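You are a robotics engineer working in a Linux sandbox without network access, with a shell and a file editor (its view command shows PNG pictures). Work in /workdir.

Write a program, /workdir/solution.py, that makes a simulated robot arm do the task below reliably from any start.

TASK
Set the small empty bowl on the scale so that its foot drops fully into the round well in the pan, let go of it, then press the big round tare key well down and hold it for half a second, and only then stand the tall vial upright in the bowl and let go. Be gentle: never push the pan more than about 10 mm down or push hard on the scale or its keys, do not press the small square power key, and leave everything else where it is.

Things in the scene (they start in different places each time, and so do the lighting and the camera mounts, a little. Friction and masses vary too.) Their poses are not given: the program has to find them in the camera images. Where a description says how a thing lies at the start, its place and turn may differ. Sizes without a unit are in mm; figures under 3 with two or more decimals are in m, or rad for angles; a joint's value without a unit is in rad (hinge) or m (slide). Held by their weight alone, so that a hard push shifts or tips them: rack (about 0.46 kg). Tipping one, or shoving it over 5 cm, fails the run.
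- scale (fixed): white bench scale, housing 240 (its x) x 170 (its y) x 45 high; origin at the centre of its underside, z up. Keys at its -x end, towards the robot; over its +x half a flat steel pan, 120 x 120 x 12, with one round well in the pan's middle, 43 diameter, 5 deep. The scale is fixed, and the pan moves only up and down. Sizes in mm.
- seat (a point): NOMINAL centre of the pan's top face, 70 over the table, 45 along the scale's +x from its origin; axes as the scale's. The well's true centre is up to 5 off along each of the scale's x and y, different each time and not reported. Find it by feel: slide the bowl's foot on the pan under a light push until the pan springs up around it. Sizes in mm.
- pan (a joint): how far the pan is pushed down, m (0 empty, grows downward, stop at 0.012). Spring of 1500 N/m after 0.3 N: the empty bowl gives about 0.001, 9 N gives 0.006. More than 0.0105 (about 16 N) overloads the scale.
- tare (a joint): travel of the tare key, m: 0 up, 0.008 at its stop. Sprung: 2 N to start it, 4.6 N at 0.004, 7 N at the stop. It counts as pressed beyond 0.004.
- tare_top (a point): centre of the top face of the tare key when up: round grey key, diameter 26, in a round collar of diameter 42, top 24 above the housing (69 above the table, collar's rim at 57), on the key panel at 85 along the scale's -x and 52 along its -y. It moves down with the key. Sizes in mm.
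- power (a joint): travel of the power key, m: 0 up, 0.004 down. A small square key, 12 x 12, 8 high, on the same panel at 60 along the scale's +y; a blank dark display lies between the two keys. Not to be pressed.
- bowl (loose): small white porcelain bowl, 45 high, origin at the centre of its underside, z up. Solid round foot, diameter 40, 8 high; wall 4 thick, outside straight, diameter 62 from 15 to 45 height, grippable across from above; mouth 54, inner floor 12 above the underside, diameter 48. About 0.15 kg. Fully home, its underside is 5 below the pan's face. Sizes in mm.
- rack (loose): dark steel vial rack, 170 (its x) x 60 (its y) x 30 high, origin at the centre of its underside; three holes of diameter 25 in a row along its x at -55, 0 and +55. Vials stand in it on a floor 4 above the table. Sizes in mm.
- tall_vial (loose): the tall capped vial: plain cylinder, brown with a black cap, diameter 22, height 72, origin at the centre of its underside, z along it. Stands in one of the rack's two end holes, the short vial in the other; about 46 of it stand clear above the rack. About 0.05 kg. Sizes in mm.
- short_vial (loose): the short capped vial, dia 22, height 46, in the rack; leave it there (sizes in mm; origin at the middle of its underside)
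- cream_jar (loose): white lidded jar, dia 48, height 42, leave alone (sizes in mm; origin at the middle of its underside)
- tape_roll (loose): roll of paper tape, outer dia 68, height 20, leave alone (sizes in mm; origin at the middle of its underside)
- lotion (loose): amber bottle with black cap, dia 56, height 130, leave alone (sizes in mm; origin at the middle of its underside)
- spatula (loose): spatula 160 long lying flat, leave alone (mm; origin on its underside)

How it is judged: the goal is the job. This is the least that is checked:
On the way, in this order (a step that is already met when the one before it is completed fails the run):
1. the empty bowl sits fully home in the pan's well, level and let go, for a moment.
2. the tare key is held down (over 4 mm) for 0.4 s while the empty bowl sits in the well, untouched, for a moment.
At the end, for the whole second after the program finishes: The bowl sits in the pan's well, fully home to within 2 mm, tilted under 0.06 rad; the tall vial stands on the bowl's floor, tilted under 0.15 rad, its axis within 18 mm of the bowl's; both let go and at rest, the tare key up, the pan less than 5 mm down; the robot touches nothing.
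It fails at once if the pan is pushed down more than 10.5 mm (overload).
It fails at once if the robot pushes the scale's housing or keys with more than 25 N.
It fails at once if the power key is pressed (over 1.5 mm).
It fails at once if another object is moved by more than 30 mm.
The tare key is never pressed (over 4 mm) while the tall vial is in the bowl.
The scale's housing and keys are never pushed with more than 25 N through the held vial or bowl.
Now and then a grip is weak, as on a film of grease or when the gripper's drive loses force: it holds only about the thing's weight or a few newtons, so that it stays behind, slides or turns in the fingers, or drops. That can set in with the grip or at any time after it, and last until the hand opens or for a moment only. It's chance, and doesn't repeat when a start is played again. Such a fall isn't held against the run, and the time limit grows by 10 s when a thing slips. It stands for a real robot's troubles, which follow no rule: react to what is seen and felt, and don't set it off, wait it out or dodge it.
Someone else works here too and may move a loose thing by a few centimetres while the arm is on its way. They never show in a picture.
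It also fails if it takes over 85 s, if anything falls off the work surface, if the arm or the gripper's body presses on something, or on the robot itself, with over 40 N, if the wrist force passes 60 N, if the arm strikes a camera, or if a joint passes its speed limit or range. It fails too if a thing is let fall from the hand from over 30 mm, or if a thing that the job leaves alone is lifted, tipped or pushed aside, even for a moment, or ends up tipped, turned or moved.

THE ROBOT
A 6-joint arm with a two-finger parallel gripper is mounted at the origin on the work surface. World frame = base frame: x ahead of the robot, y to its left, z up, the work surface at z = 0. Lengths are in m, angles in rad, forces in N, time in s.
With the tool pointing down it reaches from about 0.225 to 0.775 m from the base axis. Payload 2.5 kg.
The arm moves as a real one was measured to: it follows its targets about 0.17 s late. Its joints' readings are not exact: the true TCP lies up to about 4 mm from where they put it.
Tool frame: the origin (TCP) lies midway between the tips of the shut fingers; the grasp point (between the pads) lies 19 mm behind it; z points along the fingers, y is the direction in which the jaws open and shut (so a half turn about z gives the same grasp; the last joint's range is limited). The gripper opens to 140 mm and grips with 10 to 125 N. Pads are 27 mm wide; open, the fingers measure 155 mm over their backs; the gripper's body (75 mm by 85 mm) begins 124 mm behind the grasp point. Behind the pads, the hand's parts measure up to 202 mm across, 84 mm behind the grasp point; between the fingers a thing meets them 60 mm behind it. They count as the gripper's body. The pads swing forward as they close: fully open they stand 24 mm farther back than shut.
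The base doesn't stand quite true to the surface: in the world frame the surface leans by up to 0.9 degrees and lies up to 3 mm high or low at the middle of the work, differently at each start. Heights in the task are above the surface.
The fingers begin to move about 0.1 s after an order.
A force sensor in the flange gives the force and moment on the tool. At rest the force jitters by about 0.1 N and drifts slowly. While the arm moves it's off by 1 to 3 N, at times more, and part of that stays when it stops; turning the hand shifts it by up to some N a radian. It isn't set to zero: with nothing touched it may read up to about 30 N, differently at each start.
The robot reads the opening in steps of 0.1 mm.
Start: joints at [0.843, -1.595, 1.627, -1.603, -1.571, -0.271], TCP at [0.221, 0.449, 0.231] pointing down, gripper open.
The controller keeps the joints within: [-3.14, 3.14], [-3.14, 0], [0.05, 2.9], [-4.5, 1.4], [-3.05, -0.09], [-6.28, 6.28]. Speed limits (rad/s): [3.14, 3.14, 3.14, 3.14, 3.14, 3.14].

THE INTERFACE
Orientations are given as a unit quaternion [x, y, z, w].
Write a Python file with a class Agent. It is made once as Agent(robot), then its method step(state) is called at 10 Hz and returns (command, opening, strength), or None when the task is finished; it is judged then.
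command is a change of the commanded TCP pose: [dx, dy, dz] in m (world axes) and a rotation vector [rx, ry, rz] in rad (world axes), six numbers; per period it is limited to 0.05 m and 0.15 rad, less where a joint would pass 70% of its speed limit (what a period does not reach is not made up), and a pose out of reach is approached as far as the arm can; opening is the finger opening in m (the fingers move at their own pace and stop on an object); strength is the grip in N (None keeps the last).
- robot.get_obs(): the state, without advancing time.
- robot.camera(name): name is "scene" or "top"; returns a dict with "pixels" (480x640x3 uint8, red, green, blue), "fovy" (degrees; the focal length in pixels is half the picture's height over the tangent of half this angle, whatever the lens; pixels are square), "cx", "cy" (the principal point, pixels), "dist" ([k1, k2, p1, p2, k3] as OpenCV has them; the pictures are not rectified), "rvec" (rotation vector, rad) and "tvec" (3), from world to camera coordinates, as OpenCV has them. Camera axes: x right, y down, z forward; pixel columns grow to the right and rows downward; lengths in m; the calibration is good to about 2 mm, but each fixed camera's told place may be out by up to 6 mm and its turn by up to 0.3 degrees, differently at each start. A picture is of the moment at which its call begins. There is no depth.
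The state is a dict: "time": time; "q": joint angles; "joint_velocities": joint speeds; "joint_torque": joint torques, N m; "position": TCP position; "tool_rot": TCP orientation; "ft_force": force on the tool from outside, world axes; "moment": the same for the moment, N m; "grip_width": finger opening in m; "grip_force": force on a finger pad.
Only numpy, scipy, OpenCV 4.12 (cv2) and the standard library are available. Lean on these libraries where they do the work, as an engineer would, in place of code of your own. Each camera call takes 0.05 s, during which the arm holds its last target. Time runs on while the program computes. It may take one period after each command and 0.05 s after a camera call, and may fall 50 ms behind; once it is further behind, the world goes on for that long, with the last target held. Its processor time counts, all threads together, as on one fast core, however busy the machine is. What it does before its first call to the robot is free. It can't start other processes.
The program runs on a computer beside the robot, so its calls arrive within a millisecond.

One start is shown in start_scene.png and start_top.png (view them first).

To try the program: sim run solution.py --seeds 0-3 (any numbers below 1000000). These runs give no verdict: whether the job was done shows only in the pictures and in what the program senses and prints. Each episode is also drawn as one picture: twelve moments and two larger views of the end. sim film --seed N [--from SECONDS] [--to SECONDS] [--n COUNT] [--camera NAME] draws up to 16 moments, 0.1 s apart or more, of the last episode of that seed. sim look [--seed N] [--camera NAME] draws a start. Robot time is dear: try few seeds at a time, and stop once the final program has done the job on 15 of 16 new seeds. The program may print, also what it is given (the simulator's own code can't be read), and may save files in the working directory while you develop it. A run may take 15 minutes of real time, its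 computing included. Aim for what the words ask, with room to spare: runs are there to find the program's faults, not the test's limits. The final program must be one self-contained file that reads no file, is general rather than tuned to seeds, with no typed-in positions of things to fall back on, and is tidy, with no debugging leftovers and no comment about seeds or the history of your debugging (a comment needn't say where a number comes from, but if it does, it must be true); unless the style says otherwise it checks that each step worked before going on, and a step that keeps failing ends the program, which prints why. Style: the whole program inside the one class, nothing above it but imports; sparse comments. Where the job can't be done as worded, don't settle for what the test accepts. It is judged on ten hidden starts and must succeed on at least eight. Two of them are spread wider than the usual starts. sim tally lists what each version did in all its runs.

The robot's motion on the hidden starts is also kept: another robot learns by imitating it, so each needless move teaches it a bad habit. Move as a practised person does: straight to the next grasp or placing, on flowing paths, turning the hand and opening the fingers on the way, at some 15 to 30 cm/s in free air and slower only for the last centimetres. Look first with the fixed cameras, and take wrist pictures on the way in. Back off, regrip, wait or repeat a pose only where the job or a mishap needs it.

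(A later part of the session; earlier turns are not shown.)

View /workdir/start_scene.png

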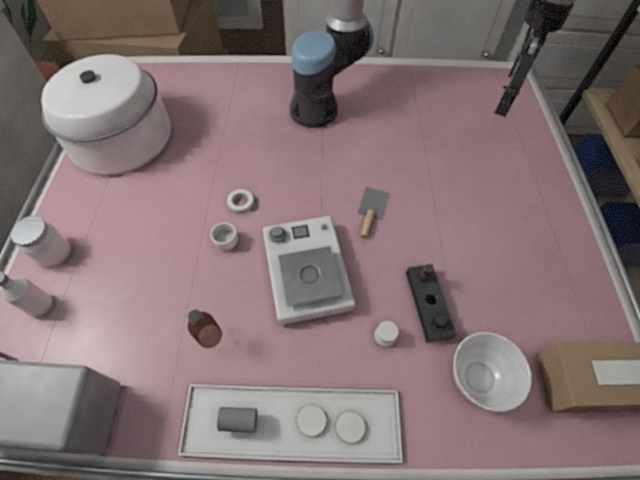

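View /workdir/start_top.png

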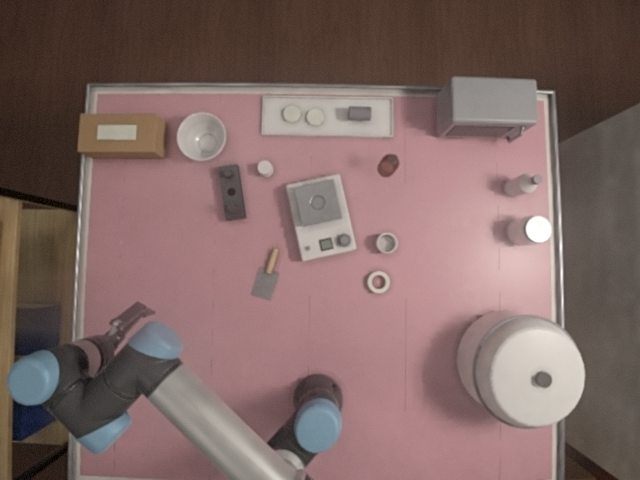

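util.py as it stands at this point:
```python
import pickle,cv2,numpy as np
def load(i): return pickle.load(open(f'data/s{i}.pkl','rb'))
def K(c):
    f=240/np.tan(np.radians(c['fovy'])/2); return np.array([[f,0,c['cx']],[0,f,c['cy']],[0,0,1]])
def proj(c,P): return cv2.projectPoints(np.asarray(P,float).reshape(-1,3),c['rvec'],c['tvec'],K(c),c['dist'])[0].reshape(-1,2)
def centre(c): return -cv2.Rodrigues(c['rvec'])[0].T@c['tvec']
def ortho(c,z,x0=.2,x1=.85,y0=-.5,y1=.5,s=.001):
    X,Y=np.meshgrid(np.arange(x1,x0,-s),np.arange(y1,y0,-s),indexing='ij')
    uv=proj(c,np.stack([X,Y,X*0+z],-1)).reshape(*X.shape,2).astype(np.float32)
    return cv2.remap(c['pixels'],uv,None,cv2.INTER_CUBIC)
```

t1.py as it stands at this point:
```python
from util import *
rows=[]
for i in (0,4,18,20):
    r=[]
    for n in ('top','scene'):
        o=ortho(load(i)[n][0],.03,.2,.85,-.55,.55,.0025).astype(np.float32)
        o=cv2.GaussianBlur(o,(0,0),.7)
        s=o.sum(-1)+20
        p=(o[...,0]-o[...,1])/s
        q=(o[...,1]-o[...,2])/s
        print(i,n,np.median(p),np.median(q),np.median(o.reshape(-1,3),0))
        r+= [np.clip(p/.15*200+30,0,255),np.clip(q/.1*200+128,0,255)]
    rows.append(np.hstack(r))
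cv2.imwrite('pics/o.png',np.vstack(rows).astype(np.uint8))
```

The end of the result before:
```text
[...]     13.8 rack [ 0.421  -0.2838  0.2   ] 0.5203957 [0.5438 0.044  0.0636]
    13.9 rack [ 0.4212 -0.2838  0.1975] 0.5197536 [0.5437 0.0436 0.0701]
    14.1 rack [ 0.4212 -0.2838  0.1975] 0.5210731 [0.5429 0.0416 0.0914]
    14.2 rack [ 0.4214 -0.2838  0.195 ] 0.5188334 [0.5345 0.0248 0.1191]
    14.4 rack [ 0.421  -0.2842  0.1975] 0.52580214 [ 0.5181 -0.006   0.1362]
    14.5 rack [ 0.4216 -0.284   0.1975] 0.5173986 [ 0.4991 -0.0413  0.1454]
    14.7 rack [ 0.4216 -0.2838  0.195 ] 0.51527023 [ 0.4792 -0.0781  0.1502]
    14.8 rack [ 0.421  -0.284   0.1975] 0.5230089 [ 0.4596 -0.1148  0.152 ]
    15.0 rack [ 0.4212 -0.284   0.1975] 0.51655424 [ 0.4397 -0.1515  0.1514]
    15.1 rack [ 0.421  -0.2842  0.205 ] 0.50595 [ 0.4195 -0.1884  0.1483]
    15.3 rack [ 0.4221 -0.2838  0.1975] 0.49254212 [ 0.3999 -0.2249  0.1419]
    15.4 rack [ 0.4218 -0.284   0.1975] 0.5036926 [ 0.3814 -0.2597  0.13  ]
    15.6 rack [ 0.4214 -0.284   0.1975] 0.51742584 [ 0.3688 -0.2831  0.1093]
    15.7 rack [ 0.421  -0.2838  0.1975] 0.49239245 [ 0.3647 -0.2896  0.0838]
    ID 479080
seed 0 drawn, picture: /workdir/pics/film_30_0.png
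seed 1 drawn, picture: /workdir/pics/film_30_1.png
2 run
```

```bash
cd /workdir; cat > tr.py <<'E'
import pickle,sys,numpy as np
np.set_printoptions(precision=1,suppress=True,linewidth=200,floatmode='fixed')
L,V=pickle.load(open(f'data/run{sys.argv[1]}.pkl','rb'))
a,b=map(float,sys.argv[2:4])
for l in L:
    if a<=l['time']<=b: print('%.2f'%l['time'],l['position']*1e3,(l['cmd']-l['position'])*1e3,'F',l['ft_force']-L[0]['ft_force'],'M',(l['moment']-L[0]['moment'])*100,'w %.1f %.0f %.0f'%(l['grip_width']*1e3,l['grip_force'],l['op']*1e3))
E
cat > crops.py <<'E'
from util import *
import sys
L,V=pickle.load(open(f'data/run{sys.argv[1]}.pkl','rb'))
a,b=map(float,sys.argv[2:4]); V=[v for v in V if a<=v['state']['time']<=b and v['state']['position'][2]<float(sys.argv[4] if len(sys.argv)>4 else 1)][-18:]
T=[]
for v in V:
    u=proj(v,v['state']['position'])[0]
    im=cv2.warpAffine(v['pixels'],np.array([[3,0,150-3*u[0]],[0,3,180-3*u[1]]]),(300,300),flags=cv2.INTER_CUBIC)
    im=(255*(im/255)**.7).astype(np.uint8)
    cv2.circle(im,(150,180),1,(0,255,0),-1); cv2.putText(im,'%.1f'%v['state']['time'],(5,20),0,.6,(255,255,0),2); T.append(im)
while len(T)%6: T.append(T[0]*0)
cv2.imwrite('pics/o.png',np.vstack([np.hstack(T[i:i+6]) for i in range(0,len(T),6)])[...,::-1])
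E
python3 tr.py 0 3.4 15.8; python3 tr.py 0 17.8 28;python3 crops.py 0 3.4 30 .137
```

View /workdir/pics/film_30_0.png

View /workdir/pics/o.png

```text
3.51 [ 414.9 -333.6  104.1] [  8.0 -33.6 -57.7] F [ 4.6 -2.6  0.1] M [-12.7  -3.6  -1.1] w 92.0 0 92
3.66 [ 421.0 -358.7   80.1] [  1.7  -8.3 -54.4] F [ 3.8 -5.2  0.7] M [-32.6 -11.3   0.6] w 92.0 0 92
3.81 [ 422.6 -365.8   53.1] [ -0.1  -0.7 -38.1] F [ 4.3 -4.5 -0.3] M [-20.6  -6.4  -0.7] w 92.0 0 92
3.96 [ 422.7 -366.7   31.5] [ -0.1   0.3 -16.5] F [ 3.7 -3.5  0.0] M [-15.0  -3.8   1.2] w 92.0 0 40
4.06 [ 422.6 -366.6   21.8] [-0.0  0.1 -6.8] F [ 4.0 -3.3 -0.1] M [-12.3  -4.9   1.1] w 92.0 0 40
4.16 [ 422.5 -366.4   17.1] [ 0.0 -0.0 -2.1] F [ 4.2 -4.4 -0.3] M [-14.5  -7.2   0.4] w 69.6 0 40
4.26 [ 422.9 -367.0   16.6] [-0.4  0.6 -1.6] F [ 1.5 -0.4 20.3] M [131.8 102.0   3.2] w 59.7 40 40
4.36 [ 423.1 -367.1   16.6] [-0.5  0.7 -1.6] F [ 1.1  0.2 21.6] M [142.0 100.7   3.5] w 59.7 41 40
4.46 [ 423.1 -367.2   16.6] [-0.6  0.8 -1.6] F [ 0.9  0.2 22.5] M [149.1 105.5   4.1] w 59.7 41 40
4.56 [ 423.1 -367.2   16.6] [-0.6  0.8 -1.6] F [ 1.1  0.5 22.7] M [153.5 107.8   2.2] w 59.7 41 40
4.66 [ 423.1 -367.2   16.6] [-0.6  0.8 -1.6] F [ 0.8  0.3 23.0] M [154.6 109.3   4.4] w 59.7 41 40
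4.76 [ 423.1 -367.2   16.6] [-0.6  0.8  5.4] F [ 0.7  0.4 22.5] M [154.7 109.7   4.1] w 59.7 41 40
4.91 [ 423.0 -367.1   16.8] [-0.5  0.7 31.4] F [ 5.7 -5.5  2.5] M [-60.8 -38.0  -1.1] w 59.6 40 40
5.01 [ 422.2 -366.0   20.8] [ 0.3 -0.4 52.0] F [ 4.2 -3.9 -5.2] M [-12.7  -1.9   1.0] w 59.6 40 40
5.11 [ 422.4 -366.3   37.1] [ 3.3  3.3 62.3] F [ 2.7 -4.0 -4.0] M [-14.3  -3.3   0.5] w 59.6 40 40
5.21 [ 423.0 -366.4   59.5] [19.7 21.6 52.2] F [ 3.7 -5.0 -3.5] M [-20.6   1.7  -1.0] w 59.6 40 40
5.31 [ 426.1 -363.7   83.4] [35.2 38.8 34.8] F [ 3.3 -6.2 -2.7] M [-42.8  17.2  -0.9] w 59.6 40 40
5.41 [ 436.7 -352.5  101.3] [43.4 47.9 21.2] F [ 2.3 -4.1 -1.9] M [-30.3   8.9  -2.0] w 59.6 40 40
5.51 [ 452.5 -335.6  112.1] [46.7 51.3 13.3] F [ 2.9 -5.2 -1.3] M [-21.8   1.1   0.7] w 59.6 40 40
5.61 [ 470.3 -316.3  118.7] [47.9 52.5  8.6] F [ 3.6 -3.5 -1.3] M [-17.8  -0.5   1.3] w 59.6 40 40
5.71 [ 488.8 -296.3  122.8] [48.4 53.0  5.6] F [ 4.7 -5.3 -1.1] M [-17.2  -5.9  -1.3] w 59.6 40 40
5.81 [ 507.7 -276.1  125.7] [48.6 53.2  3.2] F [ 4.1 -3.5 -1.8] M [-13.6  -2.2  -1.3] w 59.6 40 40
5.91 [ 526.7 -255.7  127.4] [48.7 53.3  1.2] F [ 4.0 -4.5 -1.5] M [-16.1  -3.1  -0.1] w 59.6 40 40
6.01 [ 545.8 -235.2  128.3] [48.7 53.3 -0.8] F [ 3.8 -3.1 -1.6] M [-14.3  -2.5  -0.0] w 59.6 40 40
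6.11 [ 564.8 -214.8  128.4] [48.0 52.5 -2.8] F [ 3.7 -3.8 -1.5] M [-15.1  -4.0   0.9] w 59.6 40 40
6.21 [ 583.8 -194.4  127.8] [45.0 49.3 -4.7] F [ 3.0 -4.8 -1.7] M [-15.7  -6.6  -1.0] w 59.6 40 40
6.31 [ 602.3 -174.6  126.4] [40.4 44.3 -6.4] F [ 2.6 -4.3 -2.0] M [-9.2 -7.8  0.1] w 59.6 40 40
6.41 [ 619.2 -156.2  124.3] [34.9 38.2 -8.0] F [ 3.7 -3.8 -2.1] M [-10.9  -7.7   1.0] w 59.6 40 40
6.51 [ 634.1 -140.1  121.5] [29.0 31.7 -9.6] F [ 2.3 -4.2 -2.2] M [ -8.1 -11.2  -0.4] w 59.6 40 40
6.61 [ 646.8 -126.3  118.1] [ 22.4  24.5 -11.5] F [ 3.7 -3.6 -2.3] M [-9.4 -9.3  2.6] w 59.6 40 40
6.71 [ 657.0 -115.1  114.0] [ 14.6  15.8 -13.0] F [ 4.9 -3.2 -1.5] M [ -7.1 -11.0  -0.7] w 59.6 40 40
6.81 [ 664.5 -106.8  109.2] [ 7.2  7.7 -9.2] F [ 4.2 -4.0 -2.1] M [ -5.6 -11.7   0.3] w 59.6 40 40
6.91 [ 668.9 -102.0  104.2] [ 2.8  2.8 -4.2] F [ 3.5 -2.9 -1.5] M [-6.4 -9.6  1.9] w 59.6 40 40
7.01 [670.6 -99.9 101.2] [ 1.1  0.8 -1.2] F [ 3.7 -4.1 -2.1] M [-12.5  -6.5   0.5] w 59.6 40 40
7.11 [671.3 -99.3 100.2] [ 0.4  0.2 -0.2] F [ 3.2 -3.4 -2.0] M [-12.2  -3.5   1.6] w 59.6 40 40
7.21 [671.5 -99.2  99.9] [0.2 0.0 0.1] F [ 3.3 -3.7 -1.8] M [-14.8  -3.6   1.0] w 59.6 40 40
7.31 [671.5 -99.1  99.8] [-5.1  1.4 -1.0] F [ 3.9 -3.7 -2.0] M [-13.9  -3.0   0.7] w 59.6 40 40
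7.46 [671.2 -99.0  99.7] [-4.7  1.4 -2.1] F [ 4.2 -3.8 -1.7] M [-17.6 -14.3   0.5] w 59.6 40 40
7.56 [668.6 -98.3  99.0] [-2.2  0.6 -2.6] F [ 4.5 -3.2 -1.8] M [-9.5 -1.5  0.3] w 59.6 40 40
7.66 [667.1 -97.8  98.1] [-0.7  0.2 -2.9] F [ 4.5 -3.1 -2.1] M [-13.2  -4.7  -1.1] w 59.6 40 40
7.76 [666.6 -97.7  96.9] [-0.1  0.0 -2.9] F [ 4.7 -2.9 -2.1] M [-12.9  -6.1   0.5] w 59.6 40 40
7.86 [666.4 -97.6  95.7] [ 0.0 -0.0 -2.9] F [ 4.7 -3.6 -1.6] M [-13.1  -7.8  -1.8] w 59.6 40 40
7.96 [666.3 -97.6  94.5] [ 0.1 -0.0 -2.9] F [ 4.2 -3.6 -1.8] M [-14.1  -5.7  -0.2] w 59.6 40 40
8.06 [666.3 -97.6  93.3] [ 0.1 -0.0 -2.9] F [ 4.7 -3.4 -1.9] M [-12.8  -6.6   0.3] w 59.6 40 40
8.16 [666.3 -97.6  92.1] [ 0.1 -0.0 -2.9] F [ 4.3 -3.5 -1.6] M [-11.5  -5.3  -1.5] w 59.6 40 40
8.26 [666.3 -97.6  90.9] [ 0.1 -0.0 -2.9] F [ 4.5 -3.7 -1.3] M [-14.2  -5.0   0.1] w 59.6 40 40
8.36 [666.3 -97.6  89.7] [ 0.1 -0.0 -2.9] F [ 3.8 -4.4 -1.1] M [-14.9  -3.8  -0.5] w 59.6 40 40
8.46 [666.4 -97.6  88.6] [ 0.1 -0.0 -1.8] F [ 3.6 -3.4  0.7] M [-5.1  4.6  0.2] w 59.6 41 40
8.56 [666.4 -97.6  87.6] [ 0.0 -0.0 -0.8] F [ 3.8 -3.1  1.9] M [ 2.1 12.8 -0.2] w 59.6 41 40
8.66 [666.4 -97.6  87.2] [-0.0 -0.1 -0.4] F [ 3.2 -3.5  1.8] M [ 1.6 17.1  1.0] w 59.6 41 40
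8.76 [666.5 -97.6  87.0] [-0.0 -0.0 -0.2] F [ 3.5 -3.1  2.4] M [ 1.7 19.3 -1.3] w 59.6 41 40
8.86 [666.5 -97.6  87.0] [ 0.4  0.3 -0.2] F [ 3.4 -3.4  2.1] M [ 3.0 21.6  2.2] w 59.6 41 40
9.01 [666.5 -97.6  87.0] [ 0.8  0.6 -0.2] F [ 3.2 -3.5  2.4] M [-6.2 22.9 -0.6] w 59.6 41 40
9.11 [666.8 -97.5  87.0] [ 1.0  0.9 -0.2] F [ 2.8 -4.3  2.3] M [-21.4  25.0   1.5] w 59.6 41 40
9.21 [667.1 -97.2  87.0] [ 1.1  1.0 -0.2] F [ 2.8 -4.6  2.2] M [-26.8  21.8   2.0] w 59.6 41 40
9.31 [667.6 -96.9  87.0] [ 1.1  1.0 -0.2] F [ 3.1 -4.8  2.5] M [-28.7  21.6   0.6] w 59.6 41 40
9.41 [668.0 -96.6  87.0] [ 1.1  1.0 -0.2] F [ 3.0 -4.1  2.4] M [-26.8  23.8   0.0] w 59.6 41 40
9.51 [668.4 -96.2  87.0] [ 1.1  1.0 -0.2] F [ 3.4 -4.2  1.6] M [-29.4  22.4  -0.1] w 59.6 41 40
9.61 [668.9 -95.9  87.0] [ 1.1  1.0 -0.2] F [ 3.4 -4.7  2.1] M [-29.9  21.5   2.2] w 59.6 41 40
9.71 [669.3 -95.5  87.0] [ 1.1  1.0 -0.2] F [ 3.1 -4.7  1.6] M [-30.3  21.6   0.5] w 59.6 41 40
9.81 [669.8 -95.1  87.0] [ 1.1  1.0 -0.2] F [ 3.0 -5.2  2.1] M [-31.1  20.2   0.7] w 59.6 41 40
9.91 [670.2 -94.8  87.0] [ 0.7  0.7 -0.2] F [ 2.9 -5.1  2.2] M [-33.7  22.6   0.1] w 59.6 41 40
10.01 [670.6 -94.5  87.0] [ 0.3  0.3 -0.2] F [ 2.9 -5.1  2.0] M [-32.8  20.4   1.5] w 59.6 41 40
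10.11 [670.8 -94.3  86.9] [ 0.0  0.2 -0.1] F [ 4.7 -5.5 -1.0] M [-61.8 -53.7  -0.5] w 59.6 40 40
10.21 [670.9 -94.3  86.7] [-0.0  0.2 -1.1] F [ 4.9 -5.4 -1.3] M [-61.0 -43.8   0.2] w 59.6 40 40
10.31 [670.9 -94.3  86.6] [-0.1  0.2 -2.2] F [ 4.8 -5.7 -1.3] M [-55.9 -42.9  -0.6] w 59.6 40 40
10.41 [670.9 -94.3  86.0] [-0.1  0.2 -2.8] F [ 4.6 -5.0 -1.0] M [-55.4 -46.9   0.3] w 59.6 40 40
10.51 [670.9 -94.3  85.0] [-0.1  0.2 -3.0] F [ 5.1 -4.7 -1.0] M [-54.5 -48.0  -1.1] w 59.6 40 40
10.61 [671.0 -94.3  83.9] [-0.1  0.2 -3.1] F [ 4.8 -5.0 -0.0] M [-48.9 -40.5  -0.3] w 59.6 41 40
10.71 [671.0 -94.3  82.8] [-0.1  0.2 -2.0] F [ 4.5 -4.8  1.8] M [-39.3 -23.1   0.7] w 59.6 41 40
10.81 [671.0 -94.3  81.8] [-0.2  0.2 -1.0] F [ 3.8 -4.5  3.3] M [-32.0  -8.2   1.8] w 59.6 41 40
10.91 [671.0 -94.3  81.4] [-0.2  0.2 -0.6] F [ 4.1 -4.1  3.8] M [-27.3   2.0   1.5] w 59.6 41 40
11.01 [671.0 -94.3  81.2] [-0.2  0.2 -0.4] F [ 3.6 -4.1  3.7] M [-25.7   4.2   1.5] w 59.6 41 40
11.11 [671.0 -94.3  81.2] [-0.2  0.2 -0.4] F [ 3.2 -4.0  3.8] M [-26.2   8.4   1.2] w 59.6 41 85
11.26 [671.0 -94.3  81.2] [-0.2  0.2 -0.4] F [ 3.3 -4.4  3.8] M [-25.2   8.4   2.7] w 59.6 41 85
11.36 [670.9 -94.1  80.9] [-0.0  0.0 -0.1] F [ 3.4 -3.4  0.2] M [-13.6  -3.3   0.5] w 82.0 0 85
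11.46 [670.9 -94.1  80.8] [-0.0  0.0 -0.0] F [ 4.1 -3.7  0.4] M [-15.8  -5.4  -0.0] w 85.0 0 85
11.56 [670.9 -94.1  80.8] [-0.0  0.0  7.0] F [ 3.6 -3.8  0.4] M [-14.6  -4.7  -0.9] w 85.0 0 85
11.66 [670.7 -94.1  81.3] [ 0.1 -0.0 20.5] F [ 3.8 -3.9 -0.2] M [-14.4  -6.2  -0.4] w 85.0 0 85
11.76 [670.7 -94.0  85.6] [ 0.2 -0.1 37.2] F [ 3.8 -4.2 -0.9] M [-15.7  -4.5   0.1] w 85.0 0 85
11.86 [670.7 -94.1  96.0] [-19.8  -4.0  42.2] F [ 3.4 -3.9 -1.4] M [-16.6  -4.0  -1.7] w 85.0 0 0
11.96 [669.3 -94.6 112.2] [-45.7  -8.9  28.6] F [ 6.8 -3.6 -1.3] M [-10.6 -30.0  -0.3] w 85.0 0 0
12.06 [657.8 -97.0 127.9] [-60.8 -11.8  10.8] F [ 6.0 -2.3 -0.1] M [-10.8 -28.1  -0.8] w 62.7 0 0
12.16 [ 636.9 -101.5  136.6] [-62.7 -11.9  -3.4] F [ 4.8 -3.0 -0.2] M [-12.8 -13.7  -0.7] w 37.6 0 0
12.26 [ 612.2 -106.5  138.4] [-56.7 -10.5 -13.7] F [ 3.8 -2.1  0.2] M [-13.4  -0.2   0.5] w 12.7 0 0
12.36 [ 588.5 -111.2  135.4] [-46.3  -8.5 -21.8] F [ 4.6 -3.1 -0.3] M [-17.7  -0.6  -1.3] w 0.0 0 0
12.46 [ 568.0 -115.2  128.8] [-32.8  -5.9 -27.4] F [ 2.8 -3.2  0.8] M [-17.0   2.3  -0.9] w 0.0 0 0
12.56 [ 552.1 -118.2  119.4] [-18.7  -3.2 -28.6] F [ 3.3 -2.6  0.2] M [-15.9   5.1   0.3] w 0.0 0 0
12.66 [ 541.7 -120.1  108.2] [ -8.3  -1.3 -24.7] F [ 4.1 -4.1  0.6] M [-16.5   4.5  -1.9] w 0.0 0 0
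12.76 [ 536.4 -121.0   97.4] [ -3.0  -0.4 -15.4] F [ 3.5 -3.4  0.4] M [-13.2  -0.5   0.1] w 0.0 0 0
12.86 [ 534.3 -121.3   88.9] [-0.9 -0.2 -6.9] F [ 3.6 -4.1 -0.6] M [-17.1  -4.0   0.1] w 0.0 0 0
12.96 [ 533.6 -121.4   84.4] [-0.2 -0.1 -2.4] F [ 4.4 -4.3  0.3] M [-16.7  -5.3   0.9] w 0.0 0 0
13.06 [ 533.4 -121.4   82.7] [-0.0 -0.0 -0.7] F [ 4.5 -4.0  0.0] M [-15.8  -6.3   0.4] w 0.0 0 0
13.16 [ 533.4 -121.5   82.2] [-0.0 -0.0 -1.4] F [ 4.3 -3.9  0.5] M [-14.2  -7.1  -0.5] w 0.0 0 0
13.31 [ 533.4 -121.5   81.9] [-0.0  0.0 -2.3] F [ 4.3 -3.9  0.4] M [-15.5  -6.6  -1.2] w 0.0 0 0
13.41 [ 533.4 -121.5   81.3] [-0.0  0.0 -2.9] F [ 3.6 -3.9  0.4] M [-15.1  -4.1  -1.1] w 0.0 0 0
13.51 [ 533.4 -121.5   80.2] [-0.0  0.0 -3.0] F [ 3.5 -3.3  0.5] M [-13.5  -4.1  -0.5] w 0.0 0 0
13.61 [ 533.4 -121.5   79.1] [-0.0  0.0 -3.1] F [ 3.9 -3.5  0.4] M [-16.0  -5.3  -0.6] w 0.0 0 0
13.71 [ 533.4 -121.5   77.9] [-0.0  0.0 -3.1] F [ 3.9 -4.1  0.2] M [-15.9  -5.0  -0.5] w 0.0 0 0
13.81 [ 533.4 -121.5   76.7] [ 0.0  0.0 -3.1] F [ 3.7 -3.8  0.3] M [-13.2  -6.2  -0.4] w 0.0 0 0
13.91 [ 533.4 -121.5   75.5] [-0.0  0.0 -3.1] F [ 3.7 -3.4  0.8] M [-13.6  -4.8  -1.6] w 0.0 0 0
14.01 [ 533.4 -121.5   74.3] [-0.0  0.0 -3.1] F [ 3.5 -3.2  0.6] M [-13.9  -4.8  -0.5] w 0.0 0 0
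14.11 [ 533.4 -121.5   73.1] [-0.0  0.0 -3.1] F [ 3.6 -3.2  0.6] M [-12.8  -4.2  -0.8] w 0.0 0 0
14.21 [ 533.4 -121.5   71.9] [-0.0  0.0 -3.1] F [ 3.8 -3.5  0.7] M [-14.0  -5.5  -0.7] w 0.0 0 0
14.31 [ 533.4 -121.5   70.7] [-0.0  0.0 -3.1] F [ 2.8 -3.1  2.6] M [-0.4 23.2  1.0] w 0.0 1 0
14.41 [ 533.4 -121.5   69.6] [-0.0  0.0 -3.2] F [ 2.8 -3.3  3.3] M [ 5.7 29.6  0.6] w 0.0 1 0
14.51 [ 533.4 -121.5   68.5] [-0.0  0.0 -3.3] F [ 2.5 -2.9  4.4] M [ 9.0 42.1 -1.0] w 0.0 2 0
14.61 [ 533.4 -121.5   67.3] [-0.1  0.0 -3.3] F [ 2.2 -3.4  4.5] M [14.4 50.7  0.6] w 0.0 2 0
14.71 [ 533.4 -121.5   66.1] [-0.1 -0.0 -3.3] F [ 1.9 -2.8  4.8] M [20.5 63.2  1.7] w 0.0 2 0
14.81 [ 533.5 -121.5   65.0] [-0.1 -0.0 -2.2] F [ 2.1 -2.3  6.0] M [26.5 73.5 -0.1] w 0.0 3 0
14.91 [ 533.5 -121.4   63.9] [-0.1 -0.0 -1.1] F [ 1.5 -2.7  6.1] M [28.6 72.9 -0.6] w 0.0 3 0
15.01 [ 533.5 -121.4   63.4] [-0.1 -0.0 -0.6] F [ 1.1 -2.4  6.7] M [33.6 82.7  0.5] w 0.0 3 0
15.11 [ 533.5 -121.4   63.2] [-0.1 -0.0 -0.4] F [ 1.6 -2.3  6.5] M [34.8 84.9 -2.7] w 0.0 3 0
15.21 [ 533.5 -121.4   63.2] [-0.1 -0.0 -0.4] F [ 1.1 -2.6  6.7] M [35.6 87.2  0.2] w 0.0 3 0
15.31 [ 533.5 -121.5   63.2] [-0.1 -0.0 -0.4] F [ 1.1 -2.4  7.0] M [34.7 88.4  1.0] w 0.0 3 0
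15.41 [ 533.5 -121.5   63.2] [-0.1 -0.2  6.6] F [ 1.3 -2.7  7.2] M [33.1 88.1 -0.3] w 0.0 3 0
15.56 [ 533.4 -121.4   63.7] [-0.2 -0.0 32.4] F [ 1.9 -3.4  5.9] M [28.1 63.3  0.7] w 0.0 3 0
15.71 [ 533.3 -121.5   70.2] [ 0.8 26.0 54.7] F [ 6.0 -2.8  0.8] M [ -1.6 -37.3  -0.8] w 0.0 1 50
17.81 [548.0 376.2 106.5] [ -2.7  10.3 -50.5] F [ 3.9 -2.7  1.3] M [ 2.0 -4.9  1.9] w 50.1 0 50
17.96 [547.8 384.0  81.5] [ -2.6   2.5 -33.5] F [ 3.7 -2.8  1.4] M [-12.1  -8.4  -1.1] w 50.1 0 50
18.11 [545.9 386.0  61.5] [ -0.6   0.5 -13.5] F [ 3.7 -3.5 -0.5] M [-13.7  -2.6  -0.1] w 50.1 0 50
18.21 [545.4 386.3  53.4] [-0.1  0.2 -5.4] F [ 2.6 -4.0 -1.3] M [-15.2  -0.7   1.6] w 50.1 0 50
18.31 [545.2 386.4  49.6] [ 0.0  0.1 -1.6] F [ 4.0 -4.5  0.1] M [-17.0  -4.2  -0.5] w 50.1 0 0
18.46 [545.2 386.5  48.3] [ 0.0  0.0 -0.3] F [ 4.0 -4.3  0.3] M [-16.6  -5.8  -1.6] w 50.1 0 0
18.56 [545.2 386.5  48.1] [ 0.0  0.0 -0.1] F [ 3.8 -4.7  0.5] M [-21.9  -7.0  -0.7] w 27.6 0 0
18.66 [545.4 386.5  48.2] [-0.1  0.0 -0.2] F [ 4.3 -4.4  1.1] M [-26.1  -9.7  -0.3] w 20.7 27 0
18.76 [545.4 386.5  48.2] [-0.1  0.0 -0.2] F [ 3.9 -4.3  1.6] M [-27.8  -6.0  -0.2] w 20.7 27 0
18.86 [545.4 386.5  48.2] [-0.1  0.0 -0.2] F [ 4.0 -4.3  1.8] M [-28.0  -8.4   0.0] w 20.7 27 0
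18.96 [545.4 386.5  48.2] [-0.1  0.0 -0.2] F [ 3.9 -4.7  1.8] M [-27.9  -6.9   0.5] w 20.7 27 0
19.06 [545.4 386.5  48.2] [-0.1  0.0 -0.2] F [ 3.7 -4.6  2.0] M [-27.6  -6.1  -1.4] w 20.7 27 0
19.16 [545.4 386.5  48.2] [-0.1  0.0  6.8] F [ 4.0 -4.5  1.7] M [-28.9  -7.5  -1.3] w 20.7 27 0
19.31 [545.2 386.5  48.6] [ 0.1  0.0 32.7] F [ 3.5 -4.2 -1.4] M [-15.5  -1.5   0.3] w 20.7 27 0
19.41 [544.9 386.3  53.6] [ 0.5 -0.2 52.1] F [ 3.8 -3.7 -3.5] M [-13.4  -3.8  -0.5] w 20.7 27 0
19.51 [545.2 386.4  70.1] [  3.3 -11.9  60.5] F [ 4.3 -4.1 -1.6] M [-14.4  -6.0   0.8] w 20.7 27 0
19.61 [545.9 385.5  92.5] [  8.3 -31.8  55.8] F [ 4.2 -1.5 -2.1] M [ 2.6 -1.1 -1.9] w 20.7 27 0
19.71 [548.1 378.3 116.0] [ 12.6 -48.6  45.0] F [ 3.3 -2.4 -0.5] M [ 4.6 -0.1 -0.7] w 20.7 27 0
19.81 [552.3 363.0 136.4] [ 15.1 -58.7  34.3] F [ 3.7 -3.0 -0.9] M [-3.2  0.3 -0.9] w 20.7 27 0
19.91 [558.0 342.0 152.1] [ 16.5 -63.7  26.2] F [ 3.6 -3.5 -0.0] M [-9.2 -4.8 -0.8] w 20.7 27 0
20.01 [564.5 318.2 164.0] [ 17.2 -66.2  20.4] F [ 3.7 -2.8 -1.5] M [-11.0  -3.8   0.0] w 20.7 27 0
20.11 [571.3 292.9 173.2] [ 17.6 -67.6  16.1] F [ 4.7 -4.7 -0.4] M [-10.9  -0.9   0.1] w 20.7 27 0
20.21 [578.3 266.9 180.4] [ 17.8 -68.3  12.9] F [ 2.8 -3.4 -0.2] M [-13.7  -2.0   0.7] w 20.7 27 0
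20.31 [585.5 240.5 186.1] [ 17.9 -68.8  10.3] F [ 4.0 -2.6 -1.0] M [-14.0  -4.3  -1.4] w 20.7 27 0
20.41 [592.7 213.9 190.6] [ 18.0 -69.2   8.0] F [ 3.6 -2.5 -1.0] M [-15.7  -4.4   0.4] w 20.7 27 0
20.51 [599.9 187.2 194.2] [ 18.1 -69.4   6.0] F [ 3.3 -3.4 -1.1] M [-12.4  -4.6   0.2] w 20.7 27 0
20.61 [607.2 160.3 197.0] [ 18.1 -69.5   4.2] F [ 4.8 -3.1 -1.3] M [-14.5  -4.8  -0.6] w 20.7 27 0
20.71 [614.4 133.4 199.1] [ 18.2 -69.7   2.4] F [ 4.2 -2.9 -2.0] M [-11.5  -4.6  -1.0] w 20.7 27 0
20.81 [621.7 106.5 200.4] [ 18.2 -69.7   0.6] F [ 2.4 -3.9 -0.3] M [-13.8  -2.0   0.9] w 20.7 27 0
20.91 [629.1  79.5 201.1] [ 18.2 -69.7  -1.3] F [ 3.8 -3.7 -2.0] M [-13.2  -3.1   0.3] w 20.7 27 0
21.01 [636.4  52.5 201.0] [ 18.2 -69.7  -3.3] F [ 3.0 -2.6 -1.1] M [-11.7  -5.2  -1.1] w 20.7 27 0
21.11 [643.7  25.5 200.3] [ 18.0 -69.2  -6.0] F [ 5.0 -3.1  0.4] M [-12.3  -4.1   0.4] w 20.7 27 0
21.21 [651.0  -1.4 198.6] [ 17.0 -65.5  -9.0] F [ 4.4 -3.8  0.7] M [-13.1  -5.5   1.1] w 20.7 27 0
21.31 [658.1 -27.9 195.8] [ 15.2 -58.6 -12.9] F [ 2.9 -3.2 -1.1] M [-16.2  -3.2   0.6] w 20.7 27 0
21.41 [664.7 -52.4 191.8] [ 12.0 -46.5 -20.5] F [ 4.0 -1.9  0.1] M [-18.4  -8.4  -0.9] w 20.7 27 0
21.51 [670.3 -73.6 185.9] [  6.4 -25.5 -29.3] F [ 3.5 -3.4 -0.8] M [-24.8  -8.2   0.6] w 20.7 27 0
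21.61 [674.3 -89.1 176.4] [  2.4 -10.0 -31.3] F [ 3.9 -4.3 -0.4] M [-35.2  -8.7  -0.9] w 20.7 27 0
21.71 [676.0 -96.0 164.1] [  0.7  -3.1 -26.8] F [ 3.6 -4.2 -0.8] M [-21.3  -6.1   0.3] w 20.7 27 0
21.81 [676.5 -98.2 152.2] [  0.2  -0.9 -17.2] F [ 4.5 -3.5 -0.8] M [-17.0  -8.4   0.0] w 20.7 27 0
21.91 [676.6 -98.8 142.9] [ 0.2 -0.3 -7.9] F [ 4.0 -4.0  0.2] M [-14.6  -5.8   0.1] w 20.7 27 0
22.01 [676.6 -99.0 137.7] [ 0.2 -0.1 -2.7] F [ 3.8 -3.1 -0.5] M [-13.7  -4.5   0.3] w 20.7 27 0
22.11 [676.6 -99.1 135.8] [ 0.1 -0.1 -0.8] F [ 3.9 -3.7 -0.5] M [-13.8  -6.9   0.1] w 20.7 27 0
22.21 [676.7 -99.1 135.2] [ 0.1 -0.0 -1.4] F [ 4.2 -3.7 -0.6] M [-13.4  -6.3   1.2] w 20.7 27 0
22.36 [676.7 -99.1 134.9] [ 0.0 -0.0 -2.3] F [ 3.7 -3.0  0.1] M [-12.6  -4.5  -0.5] w 20.7 27 0
22.46 [676.7 -99.1 134.2] [ 0.0 -0.0 -2.8] F [ 4.0 -2.9 -0.3] M [-13.0  -5.9   0.5] w 20.7 27 0
22.56 [676.7 -99.1 133.2] [ 0.0 -0.0 -3.0] F [ 4.2 -4.0 -0.3] M [-14.5  -7.2  -0.1] w 20.7 27 0
22.66 [676.7 -99.1 132.0] [ 0.0 -0.0 -3.0] F [ 3.8 -3.8 -0.3] M [-15.6  -4.2  -0.5] w 20.7 27 0
22.76 [676.7 -99.1 130.8] [ 0.0 -0.0 -3.0] F [ 3.6 -3.4 -0.2] M [-16.3  -6.6   1.4] w 20.7 27 0
22.86 [676.7 -99.1 129.6] [ 0.0 -0.0 -3.0] F [ 4.5 -3.0 -0.4] M [-13.8  -5.5  -0.0] w 20.7 27 0
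22.96 [676.7 -99.1 128.4] [ 0.0 -0.0 -3.0] F [ 3.5 -3.2 -0.3] M [-13.6  -5.9  -0.1] w 20.7 27 0
23.06 [676.7 -99.1 127.2] [ 0.0 -0.0 -3.0] F [ 3.6 -4.4  0.2] M [-16.6  -6.4   0.9] w 20.7 27 0
23.16 [676.7 -99.1 126.0] [ 0.0 -0.0 -3.0] F [ 3.6 -3.7 -0.0] M [-15.2  -3.5  -0.3] w 20.7 27 0
23.26 [676.7 -99.1 124.8] [ 0.0 -0.0 -3.0] F [ 3.6 -3.5 -0.0] M [-14.5  -3.8   0.2] w 20.7 27 0
23.36 [676.7 -99.1 123.6] [ 0.0 -0.0 -3.0] F [ 4.0 -3.5 -0.2] M [-14.4  -5.3  -1.4] w 20.7 27 0
23.46 [676.7 -99.1 122.4] [ 0.0 -0.0 -3.0] F [ 3.9 -3.5  0.3] M [-12.2  -5.9   0.4] w 20.7 27 0
23.56 [676.7 -99.1 121.2] [ 0.0 -0.0 -3.0] F [ 4.4 -3.6 -0.0] M [-15.5  -5.9  -0.9] w 20.7 27 0
23.66 [676.7 -99.1 120.0] [ 0.0 -0.0 -3.0] F [ 3.7 -4.2 -0.4] M [-15.2  -5.0  -0.2] w 20.7 27 0
23.76 [676.7 -99.1 118.8] [ 0.0 -0.0 -3.0] F [ 4.0 -3.9 -0.2] M [-16.4  -5.2   0.6] w 20.7 27 0
23.86 [676.7 -99.1 117.6] [ 0.0 -0.0 -3.0] F [ 4.0 -4.0 -0.6] M [-15.7  -4.2  -1.1] w 20.7 27 0
23.96 [676.7 -99.1 116.4] [ 0.0 -0.0 -3.0] F [ 4.5 -3.3 -0.7] M [-15.1  -5.5   0.3] w 20.7 27 0
24.06 [676.7 -99.1 115.3] [-0.0 -0.0 -3.1] F [ 3.7 -3.7  0.1] M [-8.5  2.9 -1.8] w 20.7 27 0
24.16 [676.8 -99.1 114.3] [-0.1  0.0 -2.1] F [ 3.6 -3.5  2.8] M [-3.2 13.9  0.3] w 20.7 27 0
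24.26 [676.8 -99.1 113.3] [-0.1 -0.0 -1.1] F [ 3.8 -3.5  3.5] M [ 1.5 25.8  0.8] w 20.7 27 0
24.36 [676.8 -99.1 112.8] [-0.1  0.0 -0.6] F [ 3.3 -3.5  4.3] M [ 2.7 31.0 -1.6] w 20.7 27 50
24.46 [676.9 -99.2 112.7] [-0.1  0.0 -0.5] F [ 3.2 -4.0  4.7] M [ 2.2 31.1  1.0] w 20.7 27 50
24.56 [676.7 -99.1 112.3] [-0.0  0.0 -0.1] F [ 4.1 -3.6  0.2] M [-14.0  -5.0  -0.4] w 43.0 0 50
24.66 [676.7 -99.1 112.2] [ 0.0 -0.0 -0.0] F [ 4.3 -3.2  0.2] M [-16.0  -4.7  -0.2] w 49.9 0 50
24.76 [676.7 -99.1 112.2] [-0.0  0.0 10.0] F [ 3.8 -3.3  0.3] M [-13.2  -7.4  -0.9] w 50.1 0 50
24.86 [676.6 -99.1 112.9] [ 0.1 -0.0 19.3] F [ 4.6 -3.5 -0.8] M [-14.8  -4.3  -1.2] w 50.1 0 50
24.96 [676.6 -99.1 118.4] [ 0.1 -0.0 23.8] F [ 3.6 -3.4 -1.3] M [-15.7  -4.7  -0.5] w 50.1 0 50
25.06 [676.7 -99.1 127.0] [-0.0  0.0 25.2] F [ 4.1 -3.8 -0.8] M [-15.4  -3.7   0.2] w 50.1 0 50
25.16 [676.8 -99.2 136.6] [-0.1  0.0 25.6] F [ 3.8 -4.4 -0.5] M [-14.1  -6.0  -0.2] w 50.1 0 50
25.26 [676.8 -99.2 146.5] [-0.1  0.0 25.7] F [ 4.1 -4.5 -0.6] M [-16.7  -5.0  -0.5] w 50.1 0 50
25.36 [676.8 -99.2 156.5] [-0.1  0.0 25.7] F [ 3.9 -3.8 -0.7] M [-16.0  -7.6  -0.9] w 50.1 0 50
25.46 [676.8 -99.2 166.5] [-0.1  0.0 25.7] F [ 3.1 -3.4 -1.2] M [-15.9  -3.7   1.6] w 50.1 0 50
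25.56 [676.8 -99.2 176.5] [-0.1  0.0 15.7] F [ 3.9 -3.7 -1.2] M [-17.2  -5.5  -0.9] w 50.1 0 50
25.66 [676.9 -99.2 185.8] [-0.2  0.1  6.4] F [ 3.8 -3.1  0.1] M [-15.2  -5.6  -1.2] w 50.1 0 50
25.76 [676.9 -99.2 190.3] [-0.2  0.1  1.9] F [ 3.9 -3.3  0.8] M [-16.2  -4.4   1.1] w 50.1 0 50
25.86 [676.8 -99.2 191.6] [-0.1  0.0  0.6] F [ 3.5 -3.2 -0.0] M [-16.7  -4.7   1.6] w 50.1 0 50
```

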